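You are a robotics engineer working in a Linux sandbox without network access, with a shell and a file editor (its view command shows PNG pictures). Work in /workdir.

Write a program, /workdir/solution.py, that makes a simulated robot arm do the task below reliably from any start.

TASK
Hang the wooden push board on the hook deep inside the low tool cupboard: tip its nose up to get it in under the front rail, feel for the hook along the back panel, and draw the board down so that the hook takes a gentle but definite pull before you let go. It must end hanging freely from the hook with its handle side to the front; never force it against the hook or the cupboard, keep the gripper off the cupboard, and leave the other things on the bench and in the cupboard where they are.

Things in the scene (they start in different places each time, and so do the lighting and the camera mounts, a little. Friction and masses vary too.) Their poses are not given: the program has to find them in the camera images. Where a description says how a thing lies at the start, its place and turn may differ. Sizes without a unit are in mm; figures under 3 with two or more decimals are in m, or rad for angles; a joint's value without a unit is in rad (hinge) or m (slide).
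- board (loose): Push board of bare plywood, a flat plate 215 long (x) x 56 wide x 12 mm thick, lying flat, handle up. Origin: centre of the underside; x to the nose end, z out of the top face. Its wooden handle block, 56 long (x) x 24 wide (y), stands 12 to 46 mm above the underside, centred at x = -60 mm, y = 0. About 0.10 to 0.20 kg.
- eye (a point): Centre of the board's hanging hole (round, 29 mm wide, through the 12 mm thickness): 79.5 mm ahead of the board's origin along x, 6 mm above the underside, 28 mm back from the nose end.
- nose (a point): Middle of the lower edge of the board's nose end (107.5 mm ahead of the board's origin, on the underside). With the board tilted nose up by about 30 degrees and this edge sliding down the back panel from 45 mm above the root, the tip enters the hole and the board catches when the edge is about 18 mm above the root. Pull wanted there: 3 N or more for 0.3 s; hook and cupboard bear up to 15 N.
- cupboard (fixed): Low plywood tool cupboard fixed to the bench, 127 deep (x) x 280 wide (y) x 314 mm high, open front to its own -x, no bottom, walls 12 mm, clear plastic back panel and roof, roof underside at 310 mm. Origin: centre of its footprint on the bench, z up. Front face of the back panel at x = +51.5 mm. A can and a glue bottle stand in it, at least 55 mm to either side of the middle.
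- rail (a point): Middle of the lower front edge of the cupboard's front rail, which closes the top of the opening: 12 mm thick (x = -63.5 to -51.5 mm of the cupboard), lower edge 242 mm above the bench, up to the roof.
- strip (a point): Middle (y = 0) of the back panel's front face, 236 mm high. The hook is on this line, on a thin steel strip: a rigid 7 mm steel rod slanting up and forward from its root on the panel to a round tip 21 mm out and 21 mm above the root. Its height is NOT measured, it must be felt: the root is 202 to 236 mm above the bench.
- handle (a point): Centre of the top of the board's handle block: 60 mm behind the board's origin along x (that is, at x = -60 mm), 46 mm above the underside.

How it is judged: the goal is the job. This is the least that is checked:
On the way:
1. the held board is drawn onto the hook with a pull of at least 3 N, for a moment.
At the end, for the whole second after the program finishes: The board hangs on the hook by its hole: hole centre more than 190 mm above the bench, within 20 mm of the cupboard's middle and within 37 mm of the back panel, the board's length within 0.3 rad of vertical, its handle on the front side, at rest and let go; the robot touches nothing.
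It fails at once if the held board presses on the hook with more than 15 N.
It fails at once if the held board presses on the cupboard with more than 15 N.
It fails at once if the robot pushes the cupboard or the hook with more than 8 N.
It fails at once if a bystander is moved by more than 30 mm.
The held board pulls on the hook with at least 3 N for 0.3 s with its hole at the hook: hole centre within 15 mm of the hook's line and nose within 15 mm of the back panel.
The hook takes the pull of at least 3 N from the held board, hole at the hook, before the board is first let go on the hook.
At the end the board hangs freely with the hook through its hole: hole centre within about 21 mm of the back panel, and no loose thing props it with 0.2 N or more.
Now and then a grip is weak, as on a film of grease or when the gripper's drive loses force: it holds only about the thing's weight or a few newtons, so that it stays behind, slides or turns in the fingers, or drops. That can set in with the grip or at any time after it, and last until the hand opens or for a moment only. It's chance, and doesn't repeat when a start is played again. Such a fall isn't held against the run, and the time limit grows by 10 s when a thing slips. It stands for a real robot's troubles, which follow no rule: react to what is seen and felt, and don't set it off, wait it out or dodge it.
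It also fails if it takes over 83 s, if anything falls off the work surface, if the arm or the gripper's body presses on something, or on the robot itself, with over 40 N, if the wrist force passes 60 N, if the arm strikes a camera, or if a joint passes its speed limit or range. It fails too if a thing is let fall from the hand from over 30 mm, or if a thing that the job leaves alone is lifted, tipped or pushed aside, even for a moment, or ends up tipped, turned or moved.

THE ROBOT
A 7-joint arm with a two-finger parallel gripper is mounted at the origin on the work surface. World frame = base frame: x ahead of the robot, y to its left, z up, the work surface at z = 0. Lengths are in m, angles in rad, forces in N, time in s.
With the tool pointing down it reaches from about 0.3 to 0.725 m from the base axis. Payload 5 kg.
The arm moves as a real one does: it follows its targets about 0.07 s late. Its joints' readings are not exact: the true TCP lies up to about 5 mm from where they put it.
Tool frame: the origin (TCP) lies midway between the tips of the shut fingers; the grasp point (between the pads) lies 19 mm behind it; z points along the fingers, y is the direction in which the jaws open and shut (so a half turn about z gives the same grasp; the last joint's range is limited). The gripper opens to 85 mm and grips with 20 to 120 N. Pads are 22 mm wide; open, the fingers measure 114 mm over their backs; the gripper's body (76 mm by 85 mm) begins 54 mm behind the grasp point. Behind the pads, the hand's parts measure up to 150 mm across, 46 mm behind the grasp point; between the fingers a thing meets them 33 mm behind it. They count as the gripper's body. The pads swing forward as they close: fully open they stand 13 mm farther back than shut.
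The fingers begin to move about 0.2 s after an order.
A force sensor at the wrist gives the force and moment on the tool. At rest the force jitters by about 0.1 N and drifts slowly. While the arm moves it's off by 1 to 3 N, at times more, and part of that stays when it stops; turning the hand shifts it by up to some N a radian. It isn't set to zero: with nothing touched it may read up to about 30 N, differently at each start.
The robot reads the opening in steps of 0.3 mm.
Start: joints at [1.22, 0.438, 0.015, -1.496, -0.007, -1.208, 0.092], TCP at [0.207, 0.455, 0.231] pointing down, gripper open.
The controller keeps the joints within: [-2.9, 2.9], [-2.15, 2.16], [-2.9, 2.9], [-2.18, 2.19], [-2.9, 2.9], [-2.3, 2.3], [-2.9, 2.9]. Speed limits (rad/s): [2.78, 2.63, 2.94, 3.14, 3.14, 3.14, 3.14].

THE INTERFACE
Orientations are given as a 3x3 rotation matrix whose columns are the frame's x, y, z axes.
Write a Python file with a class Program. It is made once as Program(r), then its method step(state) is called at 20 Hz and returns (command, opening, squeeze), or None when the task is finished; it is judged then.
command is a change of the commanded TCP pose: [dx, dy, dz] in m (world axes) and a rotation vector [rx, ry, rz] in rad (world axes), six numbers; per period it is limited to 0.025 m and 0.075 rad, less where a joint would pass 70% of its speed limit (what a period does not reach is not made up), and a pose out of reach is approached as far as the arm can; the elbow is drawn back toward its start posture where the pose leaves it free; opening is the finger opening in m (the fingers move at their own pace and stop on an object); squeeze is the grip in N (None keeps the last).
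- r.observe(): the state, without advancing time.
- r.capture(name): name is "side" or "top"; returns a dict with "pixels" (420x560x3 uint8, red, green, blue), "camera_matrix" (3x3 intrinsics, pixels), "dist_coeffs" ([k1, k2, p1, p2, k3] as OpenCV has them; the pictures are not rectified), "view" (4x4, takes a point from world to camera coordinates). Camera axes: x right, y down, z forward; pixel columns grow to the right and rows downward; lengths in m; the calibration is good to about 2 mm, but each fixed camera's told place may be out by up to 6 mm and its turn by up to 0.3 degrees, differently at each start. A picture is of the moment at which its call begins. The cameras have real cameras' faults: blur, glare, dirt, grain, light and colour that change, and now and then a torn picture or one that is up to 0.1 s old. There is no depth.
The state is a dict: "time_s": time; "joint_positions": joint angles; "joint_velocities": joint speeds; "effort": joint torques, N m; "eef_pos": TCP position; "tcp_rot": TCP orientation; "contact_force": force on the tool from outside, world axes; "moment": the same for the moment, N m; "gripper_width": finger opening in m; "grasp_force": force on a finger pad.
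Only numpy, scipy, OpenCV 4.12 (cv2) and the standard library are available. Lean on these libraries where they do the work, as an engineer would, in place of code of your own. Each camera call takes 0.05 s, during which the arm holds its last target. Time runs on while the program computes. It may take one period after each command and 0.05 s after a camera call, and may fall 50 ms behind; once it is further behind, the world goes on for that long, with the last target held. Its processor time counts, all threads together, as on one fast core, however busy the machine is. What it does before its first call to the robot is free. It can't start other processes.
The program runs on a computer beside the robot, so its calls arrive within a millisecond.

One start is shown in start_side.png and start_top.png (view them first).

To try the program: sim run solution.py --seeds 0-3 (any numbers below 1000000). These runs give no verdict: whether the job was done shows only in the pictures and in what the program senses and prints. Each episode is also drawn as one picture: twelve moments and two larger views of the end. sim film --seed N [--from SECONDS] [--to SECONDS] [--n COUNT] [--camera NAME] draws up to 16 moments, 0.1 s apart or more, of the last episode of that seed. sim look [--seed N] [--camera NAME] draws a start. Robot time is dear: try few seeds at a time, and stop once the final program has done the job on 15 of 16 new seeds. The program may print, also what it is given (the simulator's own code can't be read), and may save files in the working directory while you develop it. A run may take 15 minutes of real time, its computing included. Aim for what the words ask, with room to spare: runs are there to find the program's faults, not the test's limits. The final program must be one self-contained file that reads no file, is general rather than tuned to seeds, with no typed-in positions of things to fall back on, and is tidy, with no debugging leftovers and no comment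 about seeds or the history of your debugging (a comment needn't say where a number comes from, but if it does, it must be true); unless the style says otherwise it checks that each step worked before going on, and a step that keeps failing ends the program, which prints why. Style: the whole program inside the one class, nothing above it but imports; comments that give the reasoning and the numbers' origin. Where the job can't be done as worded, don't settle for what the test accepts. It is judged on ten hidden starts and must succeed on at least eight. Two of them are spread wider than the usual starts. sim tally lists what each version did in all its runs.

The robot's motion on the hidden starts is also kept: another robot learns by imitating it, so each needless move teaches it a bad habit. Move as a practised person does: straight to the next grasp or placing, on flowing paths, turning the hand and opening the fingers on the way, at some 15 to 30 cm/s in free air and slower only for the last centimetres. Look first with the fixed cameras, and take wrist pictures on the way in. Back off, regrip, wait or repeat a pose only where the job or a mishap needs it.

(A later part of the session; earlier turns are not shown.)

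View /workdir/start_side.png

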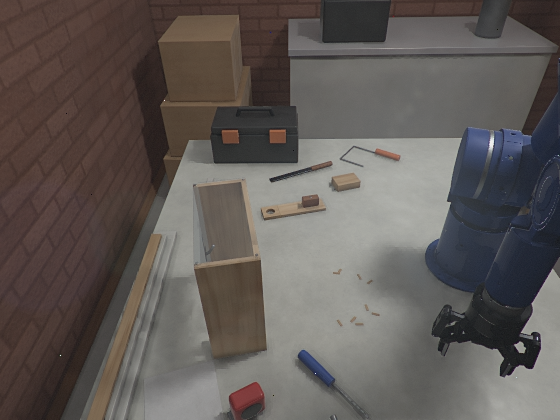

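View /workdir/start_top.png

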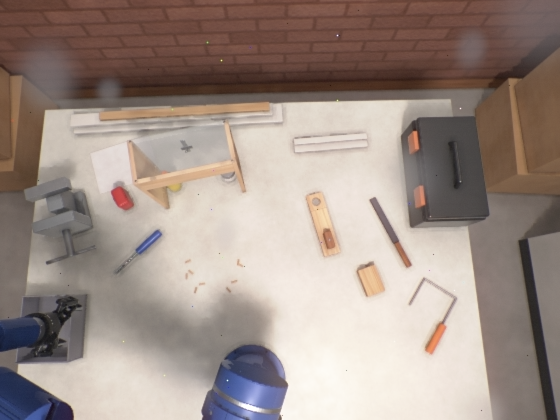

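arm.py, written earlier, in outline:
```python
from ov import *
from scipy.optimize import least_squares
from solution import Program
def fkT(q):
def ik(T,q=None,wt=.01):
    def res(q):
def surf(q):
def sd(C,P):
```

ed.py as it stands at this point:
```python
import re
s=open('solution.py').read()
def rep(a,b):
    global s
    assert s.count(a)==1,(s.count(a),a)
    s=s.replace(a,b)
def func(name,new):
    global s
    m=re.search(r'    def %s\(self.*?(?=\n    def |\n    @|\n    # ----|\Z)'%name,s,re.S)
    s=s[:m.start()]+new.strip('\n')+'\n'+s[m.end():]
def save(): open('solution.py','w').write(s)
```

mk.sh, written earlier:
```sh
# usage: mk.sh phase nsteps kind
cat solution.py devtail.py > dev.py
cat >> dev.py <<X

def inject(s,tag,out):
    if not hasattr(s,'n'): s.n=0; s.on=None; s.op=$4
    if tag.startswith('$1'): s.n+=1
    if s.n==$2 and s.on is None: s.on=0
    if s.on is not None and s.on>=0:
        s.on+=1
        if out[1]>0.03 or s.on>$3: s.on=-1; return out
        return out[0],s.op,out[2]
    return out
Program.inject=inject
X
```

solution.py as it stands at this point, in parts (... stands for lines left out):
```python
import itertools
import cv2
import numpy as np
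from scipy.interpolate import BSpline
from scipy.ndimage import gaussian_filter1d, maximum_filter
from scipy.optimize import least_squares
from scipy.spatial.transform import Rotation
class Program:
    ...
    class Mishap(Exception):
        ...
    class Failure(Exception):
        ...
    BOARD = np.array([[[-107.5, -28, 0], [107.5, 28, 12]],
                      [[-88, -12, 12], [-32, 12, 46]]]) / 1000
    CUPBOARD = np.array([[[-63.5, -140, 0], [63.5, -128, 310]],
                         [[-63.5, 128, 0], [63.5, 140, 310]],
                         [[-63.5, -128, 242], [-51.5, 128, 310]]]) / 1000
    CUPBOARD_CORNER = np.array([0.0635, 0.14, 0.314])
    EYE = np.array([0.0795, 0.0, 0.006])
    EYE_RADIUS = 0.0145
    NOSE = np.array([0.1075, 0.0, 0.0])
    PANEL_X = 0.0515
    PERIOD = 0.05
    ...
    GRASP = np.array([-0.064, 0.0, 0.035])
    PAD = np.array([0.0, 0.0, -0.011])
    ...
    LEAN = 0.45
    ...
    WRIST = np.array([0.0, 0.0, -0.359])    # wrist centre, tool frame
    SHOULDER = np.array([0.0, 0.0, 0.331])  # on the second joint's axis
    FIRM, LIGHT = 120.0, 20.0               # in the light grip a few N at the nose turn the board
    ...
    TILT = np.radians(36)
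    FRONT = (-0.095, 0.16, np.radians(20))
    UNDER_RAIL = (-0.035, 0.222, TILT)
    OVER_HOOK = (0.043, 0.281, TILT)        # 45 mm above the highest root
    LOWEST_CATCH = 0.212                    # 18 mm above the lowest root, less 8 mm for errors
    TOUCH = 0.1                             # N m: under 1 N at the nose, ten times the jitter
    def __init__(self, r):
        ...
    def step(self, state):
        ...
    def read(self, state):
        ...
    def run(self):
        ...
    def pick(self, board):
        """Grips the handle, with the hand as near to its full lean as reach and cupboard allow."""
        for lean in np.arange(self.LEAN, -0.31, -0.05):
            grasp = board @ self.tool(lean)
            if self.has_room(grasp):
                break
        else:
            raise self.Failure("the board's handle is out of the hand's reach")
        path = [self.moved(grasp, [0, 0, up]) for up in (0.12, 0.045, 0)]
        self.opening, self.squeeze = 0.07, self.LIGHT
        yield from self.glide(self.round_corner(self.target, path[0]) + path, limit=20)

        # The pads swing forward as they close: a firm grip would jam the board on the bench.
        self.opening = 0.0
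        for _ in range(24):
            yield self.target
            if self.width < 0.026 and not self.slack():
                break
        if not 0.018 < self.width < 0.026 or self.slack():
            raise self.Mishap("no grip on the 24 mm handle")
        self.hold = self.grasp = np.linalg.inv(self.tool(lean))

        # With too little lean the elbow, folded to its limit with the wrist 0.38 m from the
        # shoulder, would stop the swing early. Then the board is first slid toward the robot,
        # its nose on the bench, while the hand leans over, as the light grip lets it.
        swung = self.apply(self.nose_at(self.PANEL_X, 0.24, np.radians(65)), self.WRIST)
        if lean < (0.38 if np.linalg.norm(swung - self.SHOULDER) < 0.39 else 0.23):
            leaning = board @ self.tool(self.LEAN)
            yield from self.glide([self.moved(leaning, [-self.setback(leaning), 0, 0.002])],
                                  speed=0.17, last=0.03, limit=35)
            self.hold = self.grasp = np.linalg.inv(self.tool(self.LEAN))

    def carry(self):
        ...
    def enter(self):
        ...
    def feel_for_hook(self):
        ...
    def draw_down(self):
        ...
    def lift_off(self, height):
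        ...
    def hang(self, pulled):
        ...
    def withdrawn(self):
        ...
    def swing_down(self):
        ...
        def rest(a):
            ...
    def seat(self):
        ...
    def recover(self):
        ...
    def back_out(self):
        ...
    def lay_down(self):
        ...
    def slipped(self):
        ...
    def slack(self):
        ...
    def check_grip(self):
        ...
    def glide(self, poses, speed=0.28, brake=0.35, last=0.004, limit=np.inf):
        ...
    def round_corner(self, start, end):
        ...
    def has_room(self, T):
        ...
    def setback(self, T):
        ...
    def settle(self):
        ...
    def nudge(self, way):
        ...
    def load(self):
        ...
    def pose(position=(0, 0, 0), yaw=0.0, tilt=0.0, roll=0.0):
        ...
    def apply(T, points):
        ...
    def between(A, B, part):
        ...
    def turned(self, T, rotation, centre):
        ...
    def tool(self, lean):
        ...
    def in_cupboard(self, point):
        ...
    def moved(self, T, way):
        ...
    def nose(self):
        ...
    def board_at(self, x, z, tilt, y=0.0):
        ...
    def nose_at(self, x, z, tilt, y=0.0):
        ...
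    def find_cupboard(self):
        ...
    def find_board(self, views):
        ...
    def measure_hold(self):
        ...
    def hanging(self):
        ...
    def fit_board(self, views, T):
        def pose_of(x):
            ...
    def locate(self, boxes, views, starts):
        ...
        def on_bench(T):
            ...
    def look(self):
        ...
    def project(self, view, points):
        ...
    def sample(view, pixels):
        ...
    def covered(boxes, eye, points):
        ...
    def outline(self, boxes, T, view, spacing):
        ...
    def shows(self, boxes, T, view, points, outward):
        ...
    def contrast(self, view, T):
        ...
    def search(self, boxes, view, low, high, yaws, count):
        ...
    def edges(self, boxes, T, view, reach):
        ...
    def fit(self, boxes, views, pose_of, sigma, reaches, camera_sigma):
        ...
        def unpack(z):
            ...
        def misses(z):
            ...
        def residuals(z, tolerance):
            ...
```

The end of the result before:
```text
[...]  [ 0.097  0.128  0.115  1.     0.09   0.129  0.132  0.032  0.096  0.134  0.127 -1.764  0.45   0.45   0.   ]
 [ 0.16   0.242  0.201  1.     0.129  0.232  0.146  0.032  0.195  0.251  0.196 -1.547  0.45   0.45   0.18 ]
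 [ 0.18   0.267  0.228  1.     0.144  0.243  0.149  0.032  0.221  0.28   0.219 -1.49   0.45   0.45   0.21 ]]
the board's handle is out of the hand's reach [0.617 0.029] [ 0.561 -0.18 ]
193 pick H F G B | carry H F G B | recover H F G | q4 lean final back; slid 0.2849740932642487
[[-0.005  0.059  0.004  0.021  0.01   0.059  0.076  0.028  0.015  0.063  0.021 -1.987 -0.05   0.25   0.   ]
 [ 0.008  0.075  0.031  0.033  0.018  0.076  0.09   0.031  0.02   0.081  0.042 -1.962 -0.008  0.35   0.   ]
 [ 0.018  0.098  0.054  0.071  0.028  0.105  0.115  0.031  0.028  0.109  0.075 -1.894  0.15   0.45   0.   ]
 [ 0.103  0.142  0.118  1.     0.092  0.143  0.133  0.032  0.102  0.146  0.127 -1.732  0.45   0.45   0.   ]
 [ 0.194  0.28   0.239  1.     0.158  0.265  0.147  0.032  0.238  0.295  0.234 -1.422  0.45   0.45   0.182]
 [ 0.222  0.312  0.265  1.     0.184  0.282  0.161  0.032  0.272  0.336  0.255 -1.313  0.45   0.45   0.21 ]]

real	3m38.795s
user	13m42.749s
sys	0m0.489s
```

```bash
cd /workdir && cat > dbg.py <<'E'
from arm import *
np.set_printoptions(precision=3)
def scene(it,wide):
    rng=np.random.default_rng(it);p=Program(None);u=lambda lo,hi:(lo+hi)/2+wide*rng.uniform(-1,1)*(hi-lo)/2
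    p.cupboard=C=p.pose([u(.6,.67),u(0,.25),0],u(-.2,.2));B=p.pose([u(.44,.56),u(-.36,-.18),0],u(-.5,.5))
    return p,C,B
def one(a):
    p,C,B=scene(*a)
    if sd(C,p.apply(B,[[.11,.03,0.01],[0,.03,0.01],[-.1,.03,.01]]))<.02: return
    if p.has_room(p.moved(B@p.tool(.45),[.03,.03,0])): return
    p.target=p.tcp=fkT(Q0);q=Q0;p.wrench=np.zeros((2,3));p.width=.0235;p.pad_force=20;p.unfelt=0
    rec=[]
    try:
      for k,T in enumerate(p.pick(B)):
        p.target=p.tcp=T
        if k%2==0 and k>30: q=ik(T,q if k>32 else None,.004);rec.append(np.r_[clear(C,q),T[:3,3],p.hold is not None,q[[2,4]]])
    except p.Failure: print('fail',a,C[:2,3],C[1,0],B[:2,3],B[1,0]);return
    rec=np.array(rec)
    for j in(0,2):
        if rec[:,j].min()<(.016,0,.03)[j]: print(a,'HFG'[j],C[:2,3],C[1,0].round(2),B[:2,3],B[1,0].round(2),rec[rec[:,j].argmin()])
from multiprocessing import Pool
with Pool() as P: P.map(one,[(i,w) for i in range(200) for w in(1,1.4)],1)
E
time OMP_NUM_THREADS=1 python3 dbg.py
```

```text
(38, 1.4) H [0.634 0.037] 0.12 [ 0.523 -0.161] -0.6 [ 0.009  0.12   0.105  0.383 -0.131  0.026  1.    -0.265  0.336]
(80, 1.4) H [ 0.658 -0.044] -0.26 [ 0.516 -0.248] -0.38 [ 0.01   0.122  0.114  0.298 -0.181  0.027  1.    -0.28   0.206]
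fail (103, 1.4) [0.617 0.029] -0.17713490312615116 [ 0.561 -0.18 ] -0.5269540029470008
(106, 1) H [0.669 0.01 ] -0.15 [ 0.496 -0.186] -0.35 [ 0.014  0.131  0.106  0.346 -0.149  0.026  1.    -0.259  0.226]
(113, 1) H [0.605 0.038] -0.14 [ 0.513 -0.277] 0.48 [ 0.013  0.104  0.132  0.312 -0.29   0.027  1.    -0.242 -0.187]
(142, 1) H [0.602 0.027] 0.06 [ 0.555 -0.221] 0.4 [ 0.008  0.123  0.104  0.375 -0.255  0.026  1.    -0.189 -0.061]
(43, 1.4) H [ 0.65  -0.035] -0.27 [ 0.557 -0.248] -0.38 [ 0.009  0.127  0.102  0.314 -0.173  0.027  1.    -0.284  0.227]
(111, 1.4) H [0.601 0.009] 0.0 [ 0.527 -0.203] -0.52 [ 0.013  0.124  0.11   0.336 -0.168  0.026  1.    -0.307  0.311]
(136, 1) H [0.609 0.018] -0.15 [ 0.485 -0.21 ] 0.01 [ 0.013  0.131  0.1    0.326 -0.196  0.026  1.    -0.262  0.11 ]
(177, 1.4) H [0.634 0.06 ] 0.05 [ 0.507 -0.189] -0.45 [ 0.013  0.124  0.109  0.412 -0.161  0.025  1.    -0.257  0.266]
(195, 1.4) H [ 0.589 -0.021] 0.16 [ 0.467 -0.243] -0.44 [ 0.014  0.12   0.113  0.353 -0.222  0.025  1.    -0.283  0.244]
(22, 1.4) H [0.622 0.02 ] -0.23 [ 0.526 -0.28 ] 0.63 [-0.001  0.106  0.108  0.361 -0.297  0.026  1.    -0.198 -0.234]
(30, 1.4) H [0.609 0.1  ] -0.23 [ 0.516 -0.199] 0.49 [ 0.003  0.113  0.112  0.344 -0.206  0.026  1.    -0.222 -0.111]
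(46, 1) H [0.663 0.019] -0.09 [ 0.515 -0.192] -0.4 [ 0.014  0.13   0.119  0.344 -0.155  0.027  1.    -0.263  0.241]
(60, 1) H [0.623 0.007] -0.18 [ 0.559 -0.205] 0.05 [ 0.015  0.133  0.076  0.347 -0.182  0.026  1.    -0.247  0.098]
(72, 1) H [0.659 0.002] -0.11 [ 0.454 -0.231] -0.19 [ 0.015  0.132  0.116  0.384 -0.218  0.024  1.    -0.236  0.147]
(75, 1) H [0.615 0.038] 0.07 [ 0.522 -0.192] 0.25 [ 0.014  0.13   0.096  0.381 -0.214  0.026  1.    -0.205  0.016]
(113, 1.4) H [0.593 0.003] -0.2 [ 0.519 -0.28 ] 0.64 [-0.005  0.106  0.096  0.355 -0.301  0.026  1.    -0.187 -0.219]
(187, 1.4) H [0.611 0.073] 0.0 [ 0.467 -0.181] 0.11 [ 0.015  0.127  0.118  0.331 -0.189  0.026  1.    -0.249  0.056]
(38, 1) H [0.634 0.062] 0.09 [ 0.516 -0.192] -0.44 [ 0.013  0.122  0.107  0.429 -0.165  0.025  1.    -0.247  0.256]
(46, 1.4) H [ 0.675 -0.023] -0.13 [ 0.52  -0.161] -0.55 [ 0.014  0.132  0.081  0.371 -0.111  0.027  1.    -0.255  0.325]
(85, 1.4) H [0.59  0.115] -0.02 [ 0.496 -0.174] 0.4 [ 0.015  0.123  0.125  0.34  -0.199  0.026  1.    -0.226 -0.052]
(120, 1.4) H [ 0.67 -0.03] -0.14 [ 0.526 -0.25 ] 0.09 [ 0.013  0.131  0.095  0.383 -0.246  0.026  1.    -0.205  0.021]
(127, 1.4) G [0.592 0.023] -0.11 [ 0.569 -0.316] 0.12 [ 0.124  0.189  0.028  0.399 -0.142  0.165  0.    -0.244  0.014]
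(152, 1.4) H [0.607 0.041] -0.25 [ 0.506 -0.259] 0.39 [ 0.003  0.104  0.116  0.313 -0.252  0.026  1.    -0.244 -0.116]

real	0m31.266s
user	1m58.949s
sys	0m0.285s
```

```bash
cd /workdir && cat > p14.py <<'E'
from ed import *
rep('''            yield from self.glide([self.moved(leaning, [-self.setback(leaning), 0, 0.002])],
                                  speed=0.17, last=0.03, limit=35)
''','''            way = np.array([-self.setback(leaning), 0, 0.002])
            # Back first and over later, so that the wrist sinks only once it is past the roof.
            path = [self.moved(grasp, way * [0.6, 0, 1]), self.moved(leaning, way)]
            yield from self.glide(path, speed=0.17, last=0.03, limit=35)
''')
save()
E
python3 p14.py; OMP_NUM_THREADS=1 python3 dbg.py; cat solution.py devtail.py > dev.py; sim run dev.py --seeds 113-114; sim run dev.py --seeds 117
```

```text
(46, 1.4) H [ 0.675 -0.023] -0.13 [ 0.52  -0.161] -0.55 [ 0.014  0.131  0.09   0.354 -0.109  0.027  1.    -0.257  0.327]
(127, 1.4) G [0.592 0.023] -0.11 [ 0.569 -0.316] 0.12 [ 0.124  0.189  0.028  0.399 -0.142  0.165  0.    -0.244  0.014]
(43, 1.4) H [ 0.65  -0.035] -0.27 [ 0.557 -0.248] -0.38 [ 0.011  0.124  0.11   0.292 -0.167  0.027  1.    -0.289  0.224]
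(72, 1) H [0.659 0.002] -0.11 [ 0.454 -0.231] -0.19 [ 0.016  0.133  0.116  0.388 -0.219  0.024  0.    -0.234  0.149]
fail (103, 1.4) [0.617 0.029] -0.17713490312615116 [ 0.561 -0.18 ] -0.5269540029470008
(106, 1) H [0.669 0.01 ] -0.15 [ 0.496 -0.186] -0.35 [ 0.016  0.129  0.115  0.323 -0.146  0.027  1.    -0.264  0.223]
(80, 1.4) H [ 0.658 -0.044] -0.26 [ 0.516 -0.248] -0.38 [ 0.011  0.124  0.115  0.299 -0.182  0.027  1.    -0.282  0.208]
seed 113: ran (20.32 s, 0.57 s of it while the program computed)
  peaks (forces smoothed over 0.04 s; joint_speed as a share of its limit): {'wrist_N': 5.47, 'joint_speed': 0.38}
  printed:
    board [ 0.56 -0.2 ] 0.36
    hold [-0.6  3.4  0.2] [-0.     0.025  0.01 ] [0.8  0.92] t=8.6
    Done: the board hangs on the hook.
    data/r_9ef6d.pkl [0.61  0.058] enter 3.0s 2.9N x=50.7,0.3,282; feel_ 3.1s 1.7N x=47.8,0.2,246; draw_ 0.6s 6.1N x=48.5,0.2,244; hang/swing/lift_ 0.4s 6.2N x=48.6,0.1,249; hang/swing 1.6s 1.3N x=47.8,2.4,260; hang 0.3s 1.5N x=0.0,0.0,0; ming 20 hang share [0.84] lean 0.45 tool 34 q4 -2.12
seed 114: ran (19.99 s, 0.34 s of it while the program computed)
  peaks (forces smoothed over 0.04 s; joint_speed as a share of its limit): {'wrist_N': 7.04, 'joint_speed': 0.37}
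  printed:
    board [ 0.439 -0.203] -0.22
    hold [-1.  -1.7  0.4] [-0.     0.028  0.006] [0.66 0.94] t=7.8
    Done: the board hangs on the hook.
    data/r_e2bb1.pkl [0.618 0.015] enter 3.0s 3.6N x=50.4,0.5,282; feel_ 3.6s 0.8N x=47.5,0.3,240; draw_ 0.6s 7.3N x=48.2,0.4,238; hang/swing/lift_ 0.6s 8.3N x=48.5,1.0,243; hang/swing 1.4s 1.3N x=46.2,-0.4,255; hang 0.4s 2.2N x=0.0,0.0,0; ming 23 hang share [0.82] lean 0.45 tool 33 q4 -2.12
seed 113 drawn, picture: /workdir/pics/film_81_113.png
seed 114 drawn, picture: /workdir/pics/film_81_114.png
2 run
seed 117: ran (20.79 s, 0.49 s of it while the program computed)
  peaks (forces smoothed over 0.04 s; joint_speed as a share of its limit): {'wrist_N': 8.99, 'joint_speed': 0.39}
  printed:
    board [ 0.497 -0.183] -0.29
    hold [ 5.3  6.6 -3.9] [-0.     0.015  0.006] [0.85 0.89] t=8.1
    Done: the board hangs on the hook.
    data/r_af3e9.pkl [0.657 0.065] enter 3.2s 3.3N x=52.0,0.3,282; feel_ 3.0s 1.1N x=49.2,0.5,248; draw_ 0.6s 9.0N x=49.8,0.8,246; hang/swing/lift_ 0.6s 10.0N x=50.0,1.5,251; hang/swing 2.2s 1.5N x=49.3,2.7,266; hang 0.4s 1.5N x=0.0,0.0,0; ming 15 hang share [0.79] lean 0.45 tool 47 q4 -2.04
seed 117 drawn, picture: /workdir/pics/film_82_117.png
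1 run
```

View /workdir/pics/film_81_113.png

```bash
cd /workdir && sim tally | tail -2; cat > ck.py <<'E'
from arm import *
import sys
np.set_printoptions(precision=3)
for n in sys.argv[1:]:
    log,_,C,_=pickle.load(open('data/r_%s.pkl'%n,'rb'));print(n)
    f0=np.array(log[0][1]['contact_force'])
    for l in log[::3]:
        s=l[1]
        if 3.9<s['time_s']<7.2: print('%.2f'%s['time_s'],l[0],s['eef_pos'],'lean %.2f'%np.arccos(-s['tcp_rot'][2][2]),clear(C,s['joint_positions']),(s['contact_force']-f0).round(1),round(s['grasp_force']))
E
python3 ck.py 9ef6d e2bb1 af3e9
```

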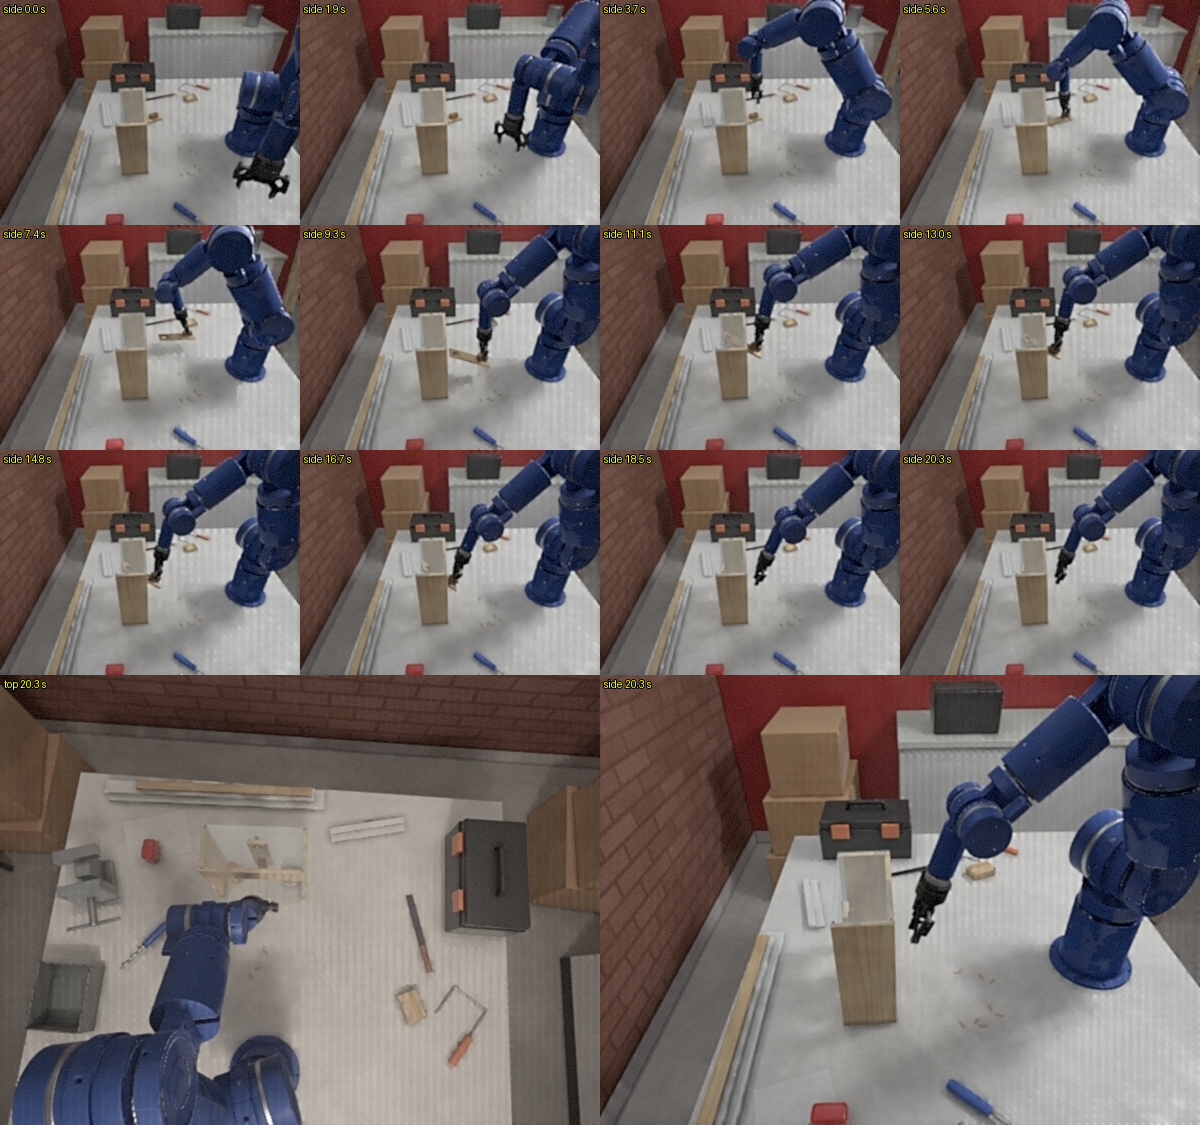

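```text
version 30, dev.py: 3 runs, on seeds 113-114,117; peak wrist force 9 N, highest fall 5 mm, largest shift of a thing to be left alone 0 mm
The program as it stands hasn't run.
9ef6d
4.05 pick/glide [ 0.501 -0.225  0.084] lean 0.01 [0.081 0.158 0.11 ] [0.5 1.2 0.7] 0
4.20 pick/glide [ 0.5   -0.224  0.057] lean 0.01 [0.053 0.139 0.109] [ 0.2 -0.5  1. ] 0
4.35 pick/glide [ 0.5   -0.224  0.037] lean 0.00 [0.035 0.126 0.109] [ 0.4 -0.3 -0.6] 0
4.50 pick [ 0.5   -0.222  0.026] lean 0.00 [0.024 0.118 0.108] [-1.1  0.  -0.8] 0
4.65 pick [ 0.5   -0.222  0.024] lean 0.00 [0.022 0.117 0.108] [-0.2 -0.   0.2] 0
4.80 pick [ 0.499 -0.222  0.022] lean 0.00 [0.021 0.117 0.108] [ 0.1 -0.5  0.1] 0
4.95 pick [ 0.499 -0.222  0.022] lean 0.00 [0.021 0.117 0.108] [ 0.3 -0.5 -0.2] 0
5.10 pick/glide [ 0.499 -0.222  0.024] lean 0.00 [0.022 0.119 0.108] [ 0.4 -0.2 -1.4] 22
5.25 pick/glide [ 0.486 -0.221  0.023] lean 0.00 [0.024 0.127 0.112] [ 0.7 -0.2 -1. ] 22
5.40 pick/glide [ 0.462 -0.218  0.023] lean 0.01 [0.03  0.14  0.121] [-0.2 -0.6 -1.6] 22
5.55 pick/glide [ 0.437 -0.222  0.025] lean 0.03 [0.04  0.15  0.133] [0.2 0.1 0.5] 20
5.70 pick/glide [ 0.412 -0.226  0.026] lean 0.07 [0.046 0.156 0.142] [-0.2 -0.1 -0.6] 20
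5.85 pick/glide [ 0.392 -0.229  0.027] lean 0.12 [0.047 0.157 0.144] [ 1.  -0.8 -0. ] 20
6.00 pick/glide [ 0.372 -0.23   0.03 ] lean 0.17 [0.046 0.157 0.143] [0.9 0.3 1.5] 20
6.15 pick/glide [ 0.352 -0.23   0.029] lean 0.24 [0.041 0.15  0.138] [ 0.9 -0.2  1. ] 20
6.30 pick/glide [ 0.33  -0.231  0.027] lean 0.32 [0.036 0.138 0.132] [ 0.2 -0.4  1. ] 20
6.45 pick/glide [ 0.313 -0.231  0.027] lean 0.40 [0.031 0.126 0.125] [0.1 0.7 0.2] 20
6.60 carry [ 0.307 -0.232  0.027] lean 0.44 [0.027 0.118 0.119] [1.1 0.1 0.1] 20
6.75 carry [ 0.303 -0.233  0.029] lean 0.46 [0.026 0.117 0.118] [ 0.1  0.  -2.6] 20
6.90 carry [ 0.301 -0.231  0.048] lean 0.46 [0.03  0.132 0.119] [-0.8 -0.2 -2.6] 118
7.05 carry [ 0.302 -0.227  0.081] lean 0.44 [0.048 0.162 0.126] [-0.6 -2.  -0.6] 119
e2bb1
4.03 pick/glide [ 0.376 -0.187  0.071] lean 0.24 [0.058 0.168 0.107] [-0.1 -0.6 -0.2] 0
4.18 pick/glide [ 0.374 -0.187  0.046] lean 0.25 [0.035 0.149 0.103] [ 0.3 -0.4 -1.2] 0
4.33 pick/glide [ 0.374 -0.187  0.03 ] lean 0.25 [0.024 0.139 0.1  ] [-0.4 -0.1 -0.7] 0
4.48 pick [ 0.373 -0.188  0.024] lean 0.25 [0.021 0.136 0.1  ] [ 0.1 -0.3 -0.1] 0
4.63 pick [ 0.372 -0.188  0.023] lean 0.25 [0.02  0.135 0.1  ] [ 0.  -0.3 -0. ] 0
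4.78 pick [ 0.372 -0.188  0.023] lean 0.25 [0.021 0.136 0.1  ] [-0.2 -0.2 -0.3] 0
4.93 pick/glide [ 0.373 -0.188  0.024] lean 0.25 [0.023 0.138 0.1  ] [ 0.   0.2 -2.1] 23
5.08 pick/glide [ 0.371 -0.188  0.024] lean 0.25 [0.026 0.141 0.103] [ 0.7 -0.4 -2. ] 23
5.23 pick/glide [ 0.351 -0.188  0.025] lean 0.26 [0.035 0.149 0.117] [ 0.3 -0.1 -0.9] 24
5.38 pick/glide [ 0.331 -0.191  0.027] lean 0.29 [0.043 0.154 0.128] [-0.3  0.1 -0.2] 24
5.53 pick/glide [ 0.309 -0.193  0.03 ] lean 0.36 [0.042 0.15  0.135] [-0.1  0.4  0.3] 24
5.68 pick/glide [ 0.295 -0.197  0.03 ] lean 0.41 [0.035 0.141 0.136] [-0.5 -0.6  0.5] 24
5.83 carry [ 0.291 -0.196  0.028] lean 0.45 [0.029 0.133 0.133] [-0.4 -1.2 -0.1] 24
5.98 carry [ 0.288 -0.193  0.033] lean 0.46 [0.028 0.135 0.131] [-0.5 -0.5 -3.4] 23
6.13 carry [ 0.288 -0.194  0.057] lean 0.46 [0.041 0.155 0.133] [-0.6 -0.1 -3.6] 119
6.28 carry [ 0.294 -0.202  0.091] lean 0.42 [0.071 0.186 0.146] [ 0.4  0.8 -0.8] 119
6.43 carry [ 0.292 -0.21   0.109] lean 0.39 [0.096 0.21  0.16 ] [-0.4  0.5 -1.3] 119
6.58 carry [ 0.288 -0.215  0.11 ] lean 0.36 [0.107 0.222 0.17 ] [-0.3 -1.6 -2.3] 119
6.73 carry [ 0.29  -0.202  0.111] lean 0.32 [0.12  0.236 0.171] [-1.1 -2.1 -2.7] 119
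6.88 carry [ 0.301 -0.168  0.115] lean 0.27 [0.135 0.253 0.166] [-0.7 -0.4 -2.5] 119
7.03 carry [ 0.314 -0.128  0.119] lean 0.22 [0.15  0.269 0.163] [-0.2  0.2 -1.4] 119
7.18 carry [ 0.326 -0.09   0.121] lean 0.18 [0.162 0.282 0.158] [-0.6  0.2 -1.7] 119
af3e9
3.95 pick/glide [ 0.436 -0.165  0.099] lean 0.19 [0.088 0.184 0.112] [-0.6 -0.9  0.7] 0
4.10 pick/glide [ 0.436 -0.163  0.072] lean 0.19 [0.063 0.168 0.108] [-0.9  0.2 -0.7] 0
4.25 pick/glide [ 0.434 -0.163  0.046] lean 0.20 [0.038 0.151 0.106] [-1.2  0.5 -0.2] 0
4.40 pick/glide [ 0.434 -0.163  0.03 ] lean 0.20 [0.024 0.14  0.105] [-1.  -0.4 -0.5] 0
4.55 pick [ 0.433 -0.163  0.024] lean 0.20 [0.019 0.137 0.106] [-1.1 -0.4  0.2] 0
4.70 pick [ 0.432 -0.164  0.023] lean 0.20 [0.018 0.137 0.106] [-0.7  0.1  0.2] 0
4.85 pick [ 0.432 -0.163  0.022] lean 0.20 [0.018 0.137 0.106] [-1.1 -0.1 -0.3] 0
5.00 pick/glide [ 0.433 -0.164  0.024] lean 0.20 [0.021 0.139 0.106] [-1.   0.5 -1.6] 19
5.15 pick/glide [ 0.431 -0.163  0.024] lean 0.20 [0.024 0.142 0.108] [-0.  -0.5 -1.3] 20
5.30 pick/glide [ 0.411 -0.16   0.024] lean 0.21 [0.032 0.152 0.117] [-0.6 -0.4 -1.2] 20
5.45 pick/glide [ 0.387 -0.157  0.026] lean 0.23 [0.043 0.161 0.129] [-2.4  0.4 -1.4] 16
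5.60 pick/glide [ 0.367 -0.158  0.027] lean 0.27 [0.045 0.162 0.138] [-0.2 -0.9 -1.5] 16
5.75 pick/glide [ 0.345 -0.161  0.031] lean 0.34 [0.046 0.16  0.145] [-0.9 -0.6  0.9] 23
5.90 pick/glide [ 0.327 -0.161  0.03 ] lean 0.40 [0.042 0.15  0.147] [-1.1 -1.   0.9] 23
6.05 carry [ 0.321 -0.159  0.029] lean 0.44 [0.036 0.142 0.145] [-1.5 -0.8  1.2] 23
6.20 carry [ 0.319 -0.156  0.03 ] lean 0.46 [0.034 0.14  0.144] [-0.4  0.1 -0.5] 23
6.35 carry [ 0.317 -0.156  0.047] lean 0.46 [0.04  0.154 0.144] [-1.9 -0.1 -2.1] 119
6.50 carry [ 0.321 -0.159  0.08 ] lean 0.44 [0.065 0.183 0.152] [-1.6 -1.2 -1.9] 120
6.65 carry [ 0.322 -0.159  0.104] lean 0.40 [0.094 0.212 0.16 ] [-0.2 -0.9 -0.8] 120
6.80 carry [ 0.319 -0.156  0.11 ] lean 0.37 [0.111 0.229 0.165] [-1.1 -0.9 -1. ] 120
6.95 carry [ 0.32  -0.142  0.109] lean 0.34 [0.122 0.243 0.162] [-1.3 -0.9 -1.4] 120
7.10 carry [ 0.328 -0.112  0.113] lean 0.29 [0.142 0.262 0.155] [-0.5  1.2 -1.1] 120
```

```bash
cd /workdir && python3 - <<'E'
from ed import *
rep('''        # With too little lean the elbow, folded to its limit with the wrist 0.38 m from the
        # shoulder, would stop the swing early. Then the board is first slid toward the robot,
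        # its nose on the bench, while the hand leans over, as the light grip lets it.
''','''        # With too little lean the swing would end early, above all where it brings the wrist
        # within 0.39 m of the shoulder and the elbow near its limit. Then the board is first slid
        # toward the robot, nose on the bench, while the hand leans over, as the light grip allows.
''')
save()
E
cat mk.sh; grep -h "mk.sh" ~/.bash_history 2>/dev/null | tail -3
```

```text
# usage: mk.sh phase nsteps kind
cat solution.py devtail.py > dev.py
cat >> dev.py <<X

def inject(s,tag,out):
    if not hasattr(s,'n'): s.n=0; s.on=None; s.op=$4
    if tag.startswith('$1'): s.n+=1
    if s.n==$2 and s.on is None: s.on=0
    if s.on is not None and s.on>=0:
        s.on+=1
        if out[1]>0.03 or s.on>$3: s.on=-1; return out
        return out[0],s.op,out[2]
    return out
Program.inject=inject
X
```

```bash
cd /workdir && sh mk.sh carry 22 12 0.0233 && sim run dev.py --seeds 114; sim tally | tail -2
```

```text
seed 114: ran (19.95 s, 0.3 s of it while the program computed)
  peaks (forces smoothed over 0.04 s; joint_speed as a share of its limit): {'wrist_N': 6.88, 'joint_speed': 0.37}
  printed:
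    board [ 0.439 -0.203] -0.22
    hold [-1.  -1.7  0.4] [-0.     0.028  0.006] [0.66 0.94] t=7.8
    Done: the board hangs on the hook.
    data/r_e2bb1.pkl [0.618 0.015] enter 3.0s 3.5N x=50.4,0.5,282; feel_ 3.6s 0.6N x=47.5,0.3,240; draw_ 0.6s 7.2N x=48.2,0.5,238; hang/swing/lift_ 0.6s 8.0N x=48.5,1.0,243; hang/swing 1.4s 1.3N x=46.2,-0.4,255; hang 0.4s 2.3N x=0.0,0.0,0; ming 23 hang share [0.82] lean 0.45 tool 33 q4 -2.12
seed 114 drawn, picture: /workdir/pics/film_83_114.png
1 run
version 31, dev.py: 1 runs, on seeds 114; peak wrist force 7 N, highest fall 4 mm, largest shift of a thing to be left alone 0 mm
The program as it stands hasn't run.
```

```bash
cd /workdir && python3 - <<'E'
import pickle
log=pickle.load(open('data/r_e2bb1.pkl','rb'))[0]
print([(round(l[1]['grasp_force']),round(l[1]['gripper_width']*1000,1)) for l in log if l[0].startswith('carry')])
E
sh mk.sh carry 20 10 0.0245 && sim run dev.py --seeds 114; sim tally | tail -2
```

```text
[(24, 23.5), (24, 23.5), (24, 23.5), (24, 23.5), (24, 23.5), (119, 21.6), (119, 21.6), (119, 21.6), (119, 21.6), (119, 21.6), (119, 21.6), (119, 21.6), (119, 21.6), (119, 21.6), (119, 21.6), (119, 21.6), (119, 21.6), (119, 21.6), (119, 21.6), (119, 21.6), (119, 21.6), (119, 21.6), (119, 21.6), (119, 21.6), (119, 21.6), (119, 21.6), (32, 23.3), (30, 23.5), (30, 23.5), (30, 23.5), (30, 23.5), (30, 23.5), (30, 23.5), (30, 23.5), (30, 23.5), (30, 23.5), (30, 23.5), (30, 23.5), (118, 21.6), (118, 21.6), (118, 21.6)]
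seed 114: ran (26.64 s, 0.54 s of it while the program computed)
  peaks (forces smoothed over 0.04 s; joint_speed as a share of its limit): {'wrist_N': 21.3, 'joint_speed': 0.37}
  printed:
    board [ 0.439 -0.203] -0.22
    Mishap: the board has left the fingers
    board [ 0.395 -0.099] 0.05
    hold [-0.8 -1.5  0.4] [-0.     0.009  0.008] [0.73 0.95] t=14.3
    Done: the board hangs on the hook.
    data/r_e2bb1.pkl [0.618 0.015] enter 3.1s 3.1N x=51.1,0.5,282; feel_ 3.7s 1.8N x=48.1,0.1,239; draw_ 0.6s 6.8N x=48.9,1.2,237; hang/swing/lift_ 0.6s 8.4N x=49.2,2.2,242; hang/swing 1.3s 1.5N x=46.9,0.7,254; hang 0.4s 2.7N x=0.0,0.0,0; ming 0 hang share [0.82] lean 0.40 tool 33 q4 -2.12
seed 114 drawn, picture: /workdir/pics/film_84_114.png
1 run
version 32, dev.py: 1 runs, on seeds 114; peak wrist force 21 N, highest fall 60 mm, largest shift of a thing to be left alone 0 mm
The program as it stands hasn't run.
```

```bash
cd /workdir && sh mk.sh carry 18 8 0.02395 && sim run dev.py --seeds 114; sim tally | tail -2;  python3 - <<'E'
import pickle
log=pickle.load(open('data/r_e2bb1.pkl','rb'))[0]
print([(round(l[1]['grasp_force']),round(l[1]['gripper_width']*1000,1)) for l in log if l[0].startswith('carry')][15:45])
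E
```

```text
seed 114: ran (28.85 s, 0.9 s of it while the program computed)
  peaks (forces smoothed over 0.04 s; joint_speed as a share of its limit): {'wrist_N': 24.73, 'joint_speed': 0.37}
  printed:
    board [ 0.439 -0.203] -0.22
    hold [ -4.5  -2.6 -10.3] [-0.001  0.891 -0.001] [0.56 0.91] t=7.9
    Mishap: the board slipped in the fingers and was laid down
    board [ 0.371 -0.006] 0.09
    hold [-0.2 -2.   0.8] [-0.     0.006  0.008] [0.66 0.95] t=16.7
    Done: the board hangs on the hook.
    data/r_e2bb1.pkl [0.618 0.015] enter 3.0s 3.4N x=50.6,0.3,282; feel_ 3.7s 1.4N x=47.7,0.8,239; draw_ 0.5s 6.7N x=48.5,0.7,238; hang/swing/lift_ 0.5s 7.1N x=49.1,1.0,243; hang/swing 1.5s 1.3N x=46.7,-0.2,255; hang 0.4s 2.4N x=0.0,0.0,0; ming 1 hang share [0.82] lean 0.45 tool 34 q4 -2.13
seed 114 drawn, picture: /workdir/pics/film_85_114.png
1 run
version 33, dev.py: 1 runs, on seeds 114; peak wrist force 25 N, highest fall 3 mm, largest shift of a thing to be left alone 0 mm
The program as it stands hasn't run.
[(119, 21.6), (119, 21.6), (119, 21.6), (119, 21.6), (119, 21.6), (119, 21.6), (119, 21.6), (6, 23.8), (2, 23.8), (2, 23.8), (2, 23.8), (6, 24.1), (1, 24.1), (1, 24.1), (1, 24.1), (119, 20.8), (118, 20.8), (118, 20.8), (118, 20.8), (118, 20.8), (118, 20.8), (118, 20.8), (118, 20.8), (118, 20.8), (118, 20.8), (118, 20.8), (24, 23.5), (25, 23.5), (21, 23.5), (21, 23.5)]
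```

```bash
cd /workdir && python3 - <<'E'
import pickle,numpy as np
np.set_printoptions(precision=4,suppress=True)
log=pickle.load(open('data/r_e2bb1.pkl','rb'))[0]
F=np.array([l[1]['contact_force'] for l in log]);F-=F[0];i=np.linalg.norm(F,axis=1).argmax()
for l,f in list(zip(log,F))[i-10:i+8]: print('%.2f'%l[1]['time_s'],l[0],l[1]['eef_pos'],l[2][2,3].round(4),f.round(1),round(l[1]['grasp_force']),round(l[1]['gripper_width'],4))
E
```

```text
14.90 pick [ 0.3032 -0.0123  0.0259] 0.0251 [-0.1  0.2  0.2] 0 0.0701
14.95 pick [ 0.3031 -0.0124  0.0258] 0.0251 [ 0.3  0.  -0.2] 0 0.0701
15.00 pick [ 0.3031 -0.0126  0.0257] 0.0251 [-0.1 -0.   0.2] 0 0.0701
15.05 pick [ 0.3029 -0.0127  0.0256] 0.0251 [-0.1 -0.2  0. ] 0 0.0643
15.10 pick [ 0.3028 -0.0127  0.0254] 0.0251 [-0.1 -0.  -0. ] 0 0.0571
15.15 pick [ 0.3026 -0.0127  0.0253] 0.0251 [-0.2 -0.2 -0. ] 0 0.0496
15.20 pick [ 0.3024 -0.0127  0.0252] 0.0251 [-0.  -0.3  0. ] 0 0.0418
15.25 pick [ 0.3023 -0.0127  0.0251] 0.0251 [ 0.  -0.2 -0.2] 0 0.0343
15.30 pick [ 0.3022 -0.0127  0.025 ] 0.0251 [-0.8  0.5  0.1] 0 0.0269
15.35 carry [ 0.3021 -0.0127  0.025 ] 0.0268 [ 2.   3.8 24.7] 24 0.0235
15.40 carry [ 0.3021 -0.0127  0.025 ] 0.0303 [ 0.   4.4 28.6] 25 0.0235
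15.45 carry [ 0.3025 -0.0127  0.0252] 0.0356 [ 0.9 -0.1 -2.7] 21 0.0235
15.50 carry [ 0.3034 -0.0127  0.0263] 0.0426 [ 0.8 -0.3 -4.2] 21 0.0235
15.55 carry [ 0.3026 -0.0127  0.0302] 0.0513 [ 0.3 -0.  -3.9] 21 0.0235
15.60 carry [ 0.3009 -0.0126  0.0369] 0.0618 [ 0.3 -0.9 -3.7] 119 0.0216
15.65 carry [ 0.3003 -0.0123  0.0451] 0.0721 [ 0.3 -0.2 -3.6] 119 0.0216
15.70 carry [ 0.3002 -0.0119  0.0549] 0.0813 [ 0.1 -0.8 -3.8] 119 0.0216
15.75 carry [ 0.3006 -0.0113  0.0654] 0.0895 [ 0.  -0.9 -2.1] 119 0.0216
```

```bash
cd /workdir && sim run solution.py --seeds 200-207 | grep -v "printed:"
```

```text
seed 200: ran (20.1 s, 0.45 s of it while the program computed)
  peaks (forces smoothed over 0.04 s; joint_speed as a share of its limit): {'wrist_N': 4.97, 'joint_speed': 0.34}
    Done: the board hangs on the hook.
seed 201: ran (21.53 s, 0.38 s of it while the program computed)
  peaks (forces smoothed over 0.04 s; joint_speed as a share of its limit): {'wrist_N': 7.05, 'joint_speed': 0.4}
    Done: the board hangs on the hook.
seed 202: ran (19.82 s, 0.32 s of it while the program computed)
  peaks (forces smoothed over 0.04 s; joint_speed as a share of its limit): {'wrist_N': 7.64, 'joint_speed': 0.4}
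    Done: the board hangs on the hook.
seed 203: ran (20.17 s, 0.33 s of it while the program computed)
  peaks (forces smoothed over 0.04 s; joint_speed as a share of its limit): {'wrist_N': 7.67, 'joint_speed': 0.34}
    Done: the board hangs on the hook.
seed 204: ran (22.13 s, 0.38 s of it while the program computed)
  peaks (forces smoothed over 0.04 s; joint_speed as a share of its limit): {'wrist_N': 6.43, 'joint_speed': 0.38}
    Done: the board hangs on the hook.
seed 205: ran (21.23 s, 0.28 s of it while the program computed)
  peaks (forces smoothed over 0.04 s; joint_speed as a share of its limit): {'wrist_N': 8.08, 'joint_speed': 0.37}
    Done: the board hangs on the hook.
seed 206: ran (20.05 s, 0.45 s of it while the program computed)
  peaks (forces smoothed over 0.04 s; joint_speed as a share of its limit): {'wrist_N': 21.92, 'joint_speed': 0.39}
    Done: the board hangs on the hook.
seed 207: ran (19.28 s, 0.18 s of it while the program computed)
  peaks (forces smoothed over 0.04 s; joint_speed as a share of its limit): {'wrist_N': 5.59, 'joint_speed': 0.4}
    Done: the board hangs on the hook.
seed 200 drawn, picture: /workdir/pics/film_93_200.png
seed 201 drawn, picture: /workdir/pics/film_93_201.png
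seed 202 drawn, picture: /workdir/pics/film_93_202.png
seed 203 drawn, picture: /workdir/pics/film_93_203.png
seed 204 drawn, picture: /workdir/pics/film_93_204.png
seed 205 drawn, picture: /workdir/pics/film_93_205.png
seed 206 drawn, picture: /workdir/pics/film_93_206.png
seed 207 drawn, picture: /workdir/pics/film_93_207.png
8 run
```

```bash
cd /workdir && cat solution.py devtail.py > dev.py && sim run dev.py --seeds 206 | grep -v picture; python3 - <<'E'
import pickle,numpy as np,glob,os
np.set_printoptions(precision=4,suppress=True)
log=pickle.load(open(max(glob.glob('data/r_*'),key=os.path.getmtime),'rb'))[0]
F=np.array([l[1]['contact_force'] for l in log]);F-=F[0];i=np.linalg.norm(F,axis=1).argmax()
for l,f in list(zip(log,F))[i-4:i+5]: print('%.2f'%l[1]['time_s'],l[0],l[1]['eef_pos'],l[2][2,3].round(4),f.round(1),round(l[1]['grasp_force']),round(l[1]['gripper_width'],4))
E
```

```text
seed 206: ran (19.94 s, 0.34 s of it while the program computed)
  peaks (forces smoothed over 0.04 s; joint_speed as a share of its limit): {'wrist_N': 21.92, 'joint_speed': 0.39}
  printed:
    board [ 0.516 -0.244] 0.22
    hold [-3.   2.4  0.4] [-0.     0.034  0.007] [0.86 0.99] t=8.2
    Done: the board hangs on the hook.
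    data/r_55668.pkl [0.652 0.077] enter 3.0s 2.9N x=50.7,0.4,282; feel_ 2.5s 1.2N x=47.8,-0.0,254; draw_ 0.6s 8.3N x=48.4,0.4,252; hang/swing/lift_ 0.5s 6.8N x=48.9,0.5,257; hang/swing 2.2s 1.5N x=47.8,3.5,270; hang 0.4s 2.0N x=0.0,0.0,0; ming 20 hang share [0.85] lean 0.45 tool 48 q4 -2.02
1 run
5.19 pick/glide [ 0.4501 -0.2587  0.0242] 0.0246 [-0.3  0.4 -1.1] 21 0.0238
5.24 pick/glide [ 0.4501 -0.2587  0.0243] 0.0248 [ 1.4 -0.  -1.5] 21 0.0238
5.29 pick/glide [ 0.4481 -0.2583  0.0239] 0.025 [ 1.4 -0.7 -1.3] 21 0.0238
5.34 pick/glide [ 0.4438 -0.257   0.0233] 0.0252 [ 1.  -0.3  0.8] 21 0.0238
5.39 pick/glide [ 0.4387 -0.2554  0.0232] 0.0255 [10.  -0.6 28. ] 25 0.0238
5.44 pick/glide [ 0.4316 -0.254   0.0234] 0.0257 [ 0.8  0.8 -0.8] 21 0.0238
5.49 pick/glide [ 0.4221 -0.2532  0.0237] 0.0259 [ 0.4 -0.4 -1.4] 21 0.0238
5.54 pick/glide [ 0.412  -0.253   0.0243] 0.0261 [ 0.1  0.1 -0.2] 21 0.0238
5.59 pick/glide [ 0.4027 -0.2531  0.0249] 0.0263 [ 0.4  0.4 -0.7] 21 0.0238
```

```bash
cd /workdir && python3 - <<'E'
from ed import *
rep('''            way = np.array([-self.setback(leaning), 0, 0.002])
            # Back first and over later, so that the wrist sinks only once it is past the roof.
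            path = [self.moved(grasp, way * [0.6, 0, 1]), self.moved(leaning, way)]
''','''            back = self.setback(leaning)
            # Up a little, as the arm dips when it starts; then back; and over last, so that the
            # wrist sinks only once it is past the roof.
            path = [self.moved(grasp, [0, 0, 0.008]), self.moved(grasp, [-0.6 * back, 0, 0.008]),
                    self.moved(leaning, [-back, 0, 0.003])]
''')
save()
E
OMP_NUM_THREADS=1 python3 dbg.py; cat solution.py devtail.py > dev.py && sim run dev.py --seeds 206 | grep -v picture; python3 ck.py 55668 | sed -n 8,22p
```

```text
(72, 1) H [0.659 0.002] -0.11 [ 0.454 -0.231] -0.19 [ 0.016  0.133  0.116  0.388 -0.219  0.024  0.    -0.234  0.149]
(46, 1.4) H [ 0.675 -0.023] -0.13 [ 0.52  -0.161] -0.55 [ 0.015  0.132  0.09   0.354 -0.109  0.028  1.    -0.258  0.326]
(80, 1.4) H [ 0.658 -0.044] -0.26 [ 0.516 -0.248] -0.38 [ 0.01   0.123  0.114  0.298 -0.181  0.028  1.    -0.281  0.206]
fail (103, 1.4) [0.617 0.029] -0.17713490312615116 [ 0.561 -0.18 ] -0.5269540029470008
(43, 1.4) H [ 0.65  -0.035] -0.27 [ 0.557 -0.248] -0.38 [ 0.01   0.123  0.11   0.291 -0.166  0.028  1.    -0.288  0.222]
(127, 1.4) G [0.592 0.023] -0.11 [ 0.569 -0.316] 0.12 [ 0.124  0.189  0.028  0.399 -0.142  0.165  0.    -0.244  0.014]
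seed 206: ran (20.0 s, 0.3 s of it while the program computed)
  peaks (forces smoothed over 0.04 s; joint_speed as a share of its limit): {'wrist_N': 4.88, 'joint_speed': 0.38}
  printed:
    board [ 0.516 -0.244] 0.22
    hold [-2.9  2.5  0.4] [-0.     0.025  0.005] [0.85 0.99] t=8.2
    Done: the board hangs on the hook.
    data/r_55668.pkl [0.652 0.077] enter 3.1s 2.7N x=50.9,0.4,282; feel_ 2.5s 1.9N x=48.1,0.1,253; draw_ 0.5s 6.2N x=48.8,-0.1,252; hang/swing/lift_ 0.5s 5.6N x=49.3,0.3,257; hang/swing 2.2s 1.4N x=48.2,2.4,270; hang 0.4s 1.9N x=0.0,0.0,0; ming 20 hang share [0.85] lean 0.45 tool 48 q4 -2.02
1 run
4.95 pick [ 0.449 -0.258  0.022] lean 0.30 [0.047 0.091 0.144] [-0.2  0.2 -0.2] 0
5.10 pick/glide [ 0.45  -0.259  0.024] lean 0.30 [0.047 0.093 0.144] [ 0.2 -0.6 -1.6] 22
5.25 pick/glide [ 0.449 -0.258  0.026] lean 0.30 [0.047 0.097 0.144] [ 1.1 -0.  -1.3] 21
5.40 pick/glide [ 0.435 -0.254  0.03 ] lean 0.30 [0.049 0.108 0.145] [ 0.8  0.6 -1.7] 21
5.55 pick/glide [ 0.407 -0.254  0.032] lean 0.30 [0.054 0.124 0.153] [ 0.  -0.3 -0.9] 21
5.70 pick/glide [ 0.382 -0.253  0.033] lean 0.33 [0.057 0.131 0.159] [ 0.1 -0.4 -1.9] 21
5.85 pick/glide [ 0.366 -0.254  0.033] lean 0.37 [0.051 0.13  0.158] [1.9 0.1 0.1] 21
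6.00 pick/glide [ 0.35  -0.252  0.03 ] lean 0.42 [0.043 0.122 0.155] [ 0.3 -0.4  1.1] 20
6.15 carry [ 0.34  -0.251  0.028] lean 0.45 [0.039 0.117 0.154] [ 0.6 -0.2  0.3] 20
6.30 carry [ 0.336 -0.25   0.033] lean 0.46 [0.039 0.12  0.154] [ 0.1  0.4 -3. ] 20
6.45 carry [ 0.335 -0.249  0.059] lean 0.46 [0.046 0.139 0.156] [ 0.3  1.8 -3. ] 119
6.60 carry [ 0.338 -0.237  0.091] lean 0.43 [0.062 0.169 0.161] [-0.3 -0.7 -0.4] 119
6.75 carry [ 0.339 -0.21   0.107] lean 0.39 [0.078 0.193 0.161] [ 1.2 -1.  -1.3] 119
6.90 carry [ 0.335 -0.176  0.11 ] lean 0.36 [0.094 0.212 0.154] [-0.2 -0.8 -1.5] 119
7.05 carry [ 0.339 -0.137  0.112] lean 0.32 [0.113 0.232 0.142] [ 0.3  0.  -0.6] 119
```

```bash
cd /workdir && python3 - <<'E'
from arm import *
p=Program(None)
for fn in sorted(glob.glob('data/r_*.pkl')):
    log,_,C,_=pickle.load(open(fn,'rb'))
    sw=[l for l in log if l[0]=='hang/swing']
    if not sw: continue
    s=sw[-1][1];w=np.array(s['eef_pos'])-.359*np.array(s['tcp_rot'])[:,2]
    print(fn[7:12],C[:2,3].round(3),round(np.arctan2(C[1,0],C[0,0]),2),'tool %.0f'%np.degrees(np.arccos(-s['tcp_rot'][2][2])),'d %.3f'%np.linalg.norm(w-p.SHOULDER),np.array(s['joint_positions'])[[2,3]].round(2))
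E
```

```text
0915e [0.624 0.224] -0.08 tool 54 d 0.396 [-0.86 -1.88]
0f0a2 [0.604 0.248] 0.12 tool 49 d 0.374 [-0.62 -1.98]
1ba1c [0.654 0.133] 0.04 tool 48 d 0.378 [-0.43 -2.  ]
1ec8f [0.662 0.168] 0.18 tool 54 d 0.367 [-0.22 -2.08]
2240b [0.642 0.122] 0.03 tool 55 d 0.340 [-0.4  -2.11]
46306 [0.627 0.109] 0.06 tool 39 d 0.336 [-0.44 -2.13]
46f51 [0.642 0.071] 0.11 tool 44 d 0.366 [-0.04 -2.13]
4a3fb [0.646 0.155] -0.05 tool 45 d 0.397 [-0.62 -1.93]
55350 [0.669 0.092] -0.16 tool 54 d 0.383 [-0.71 -1.93]
55668 [0.652 0.077] -0.07 tool 48 d 0.372 [-0.47 -2.02]
6b8f5 [0.651 0.193] -0.18 tool 47 d 0.439 [-0.79 -1.8 ]
893f2 [0.661 0.067] 0.09 tool 46 d 0.381 [-0.09 -2.07]
96778 [0.628 0.056] -0.16 tool 54 d 0.329 [-0.54 -2.1 ]
98f1a [0.655 0.017] -0.05 tool 46 d 0.371 [-0.26 -2.06]
9ef6d [0.61  0.058] 0.05 tool 34 d 0.360 [-0.21 -2.12]
af3e9 [0.657 0.065] -0.06 tool 47 d 0.368 [-0.37 -2.04]
ba51e [0.645 0.198] -0.16 tool 54 d 0.408 [-0.88 -1.85]
bfeeb [0.652 0.11 ] -0.07 tool 57 d 0.348 [-0.5  -2.05]
c0355 [0.633 0.203] -0.15 tool 55 d 0.401 [-0.87 -1.86]
c035e [0.631 0.139] 0.14 tool 45 d 0.358 [-0.17 -2.12]
dffee [0.613 0.153] -0.08 tool 46 d 0.369 [-0.68 -2.  ]
e2bb1 [0.618 0.015] 0.09 tool 33 d 0.368 [-0.02 -2.12]
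f023c [0.632 0.084] 0.01 tool 45 d 0.355 [-0.35 -2.09]
fa90e [0.632 0.158] -0.11 tool 46 d 0.393 [-0.68 -1.92]
```

```bash
cd /workdir && python3 - <<'E'
from ed import *
rep('''        # With too little lean the swing would end early, above all where it brings the wrist
        # within 0.39 m of the shoulder and the elbow near its limit. Then the board is first slid
        # toward the robot, nose on the bench, while the hand leans over, as the light grip allows.
''','''        # With too little lean the swing would stop short of 58 degrees, the elbow near its limit
        # and the wrist about 0.365 m from the shoulder. Then the board is first slid toward the
        # robot, nose on the bench, while the hand leans over, as the light grip allows.
''')
rep("np.radians(65)), self.WRIST)","np.radians(58)), self.WRIST)")
rep("self.SHOULDER) < 0.39 else","self.SHOULDER) < 0.365 else")
save()
E
sim run solution.py --seeds 300-307 | grep -v -e "printed:" -e picture
```

```text
seed 300: ran (21.16 s, 0.31 s of it while the program computed)
  peaks (forces smoothed over 0.04 s; joint_speed as a share of its limit): {'wrist_N': 9.45, 'joint_speed': 0.36}
    Done: the board hangs on the hook.
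seed 301: ran (21.27 s, 0.32 s of it while the program computed)
  peaks (forces smoothed over 0.04 s; joint_speed as a share of its limit): {'wrist_N': 7.54, 'joint_speed': 0.39}
    Done: the board hangs on the hook.
seed 302: ran (19.56 s, 0.36 s of it while the program computed)
  peaks (forces smoothed over 0.04 s; joint_speed as a share of its limit): {'wrist_N': 5.69, 'joint_speed': 0.35}
    Done: the board hangs on the hook.
seed 303: ran (20.77 s, 0.33 s of it while the program computed)
  peaks (forces smoothed over 0.04 s; joint_speed as a share of its limit): {'wrist_N': 7.21, 'joint_speed': 0.41}
    Done: the board hangs on the hook.
seed 304: ran (21.1 s, 0.3 s of it while the program computed)
  peaks (forces smoothed over 0.04 s; joint_speed as a share of its limit): {'wrist_N': 6.64, 'joint_speed': 0.37}
    Done: the board hangs on the hook.
seed 305: ran (18.79 s, 0.34 s of it while the program computed)
  peaks (forces smoothed over 0.04 s; joint_speed as a share of its limit): {'wrist_N': 5.6, 'joint_speed': 0.36}
    Done: the board hangs on the hook.
seed 306: ran (18.62 s, 0.32 s of it while the program computed)
  peaks (forces smoothed over 0.04 s; joint_speed as a share of its limit): {'wrist_N': 7.43, 'joint_speed': 0.4}
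    Done: the board hangs on the hook.
seed 307: ran (19.33 s, 0.33 s of it while the program computed)
  peaks (forces smoothed over 0.04 s; joint_speed as a share of its limit): {'wrist_N': 4.86, 'joint_speed': 0.4}
    Done: the board hangs on the hook.
8 run
```

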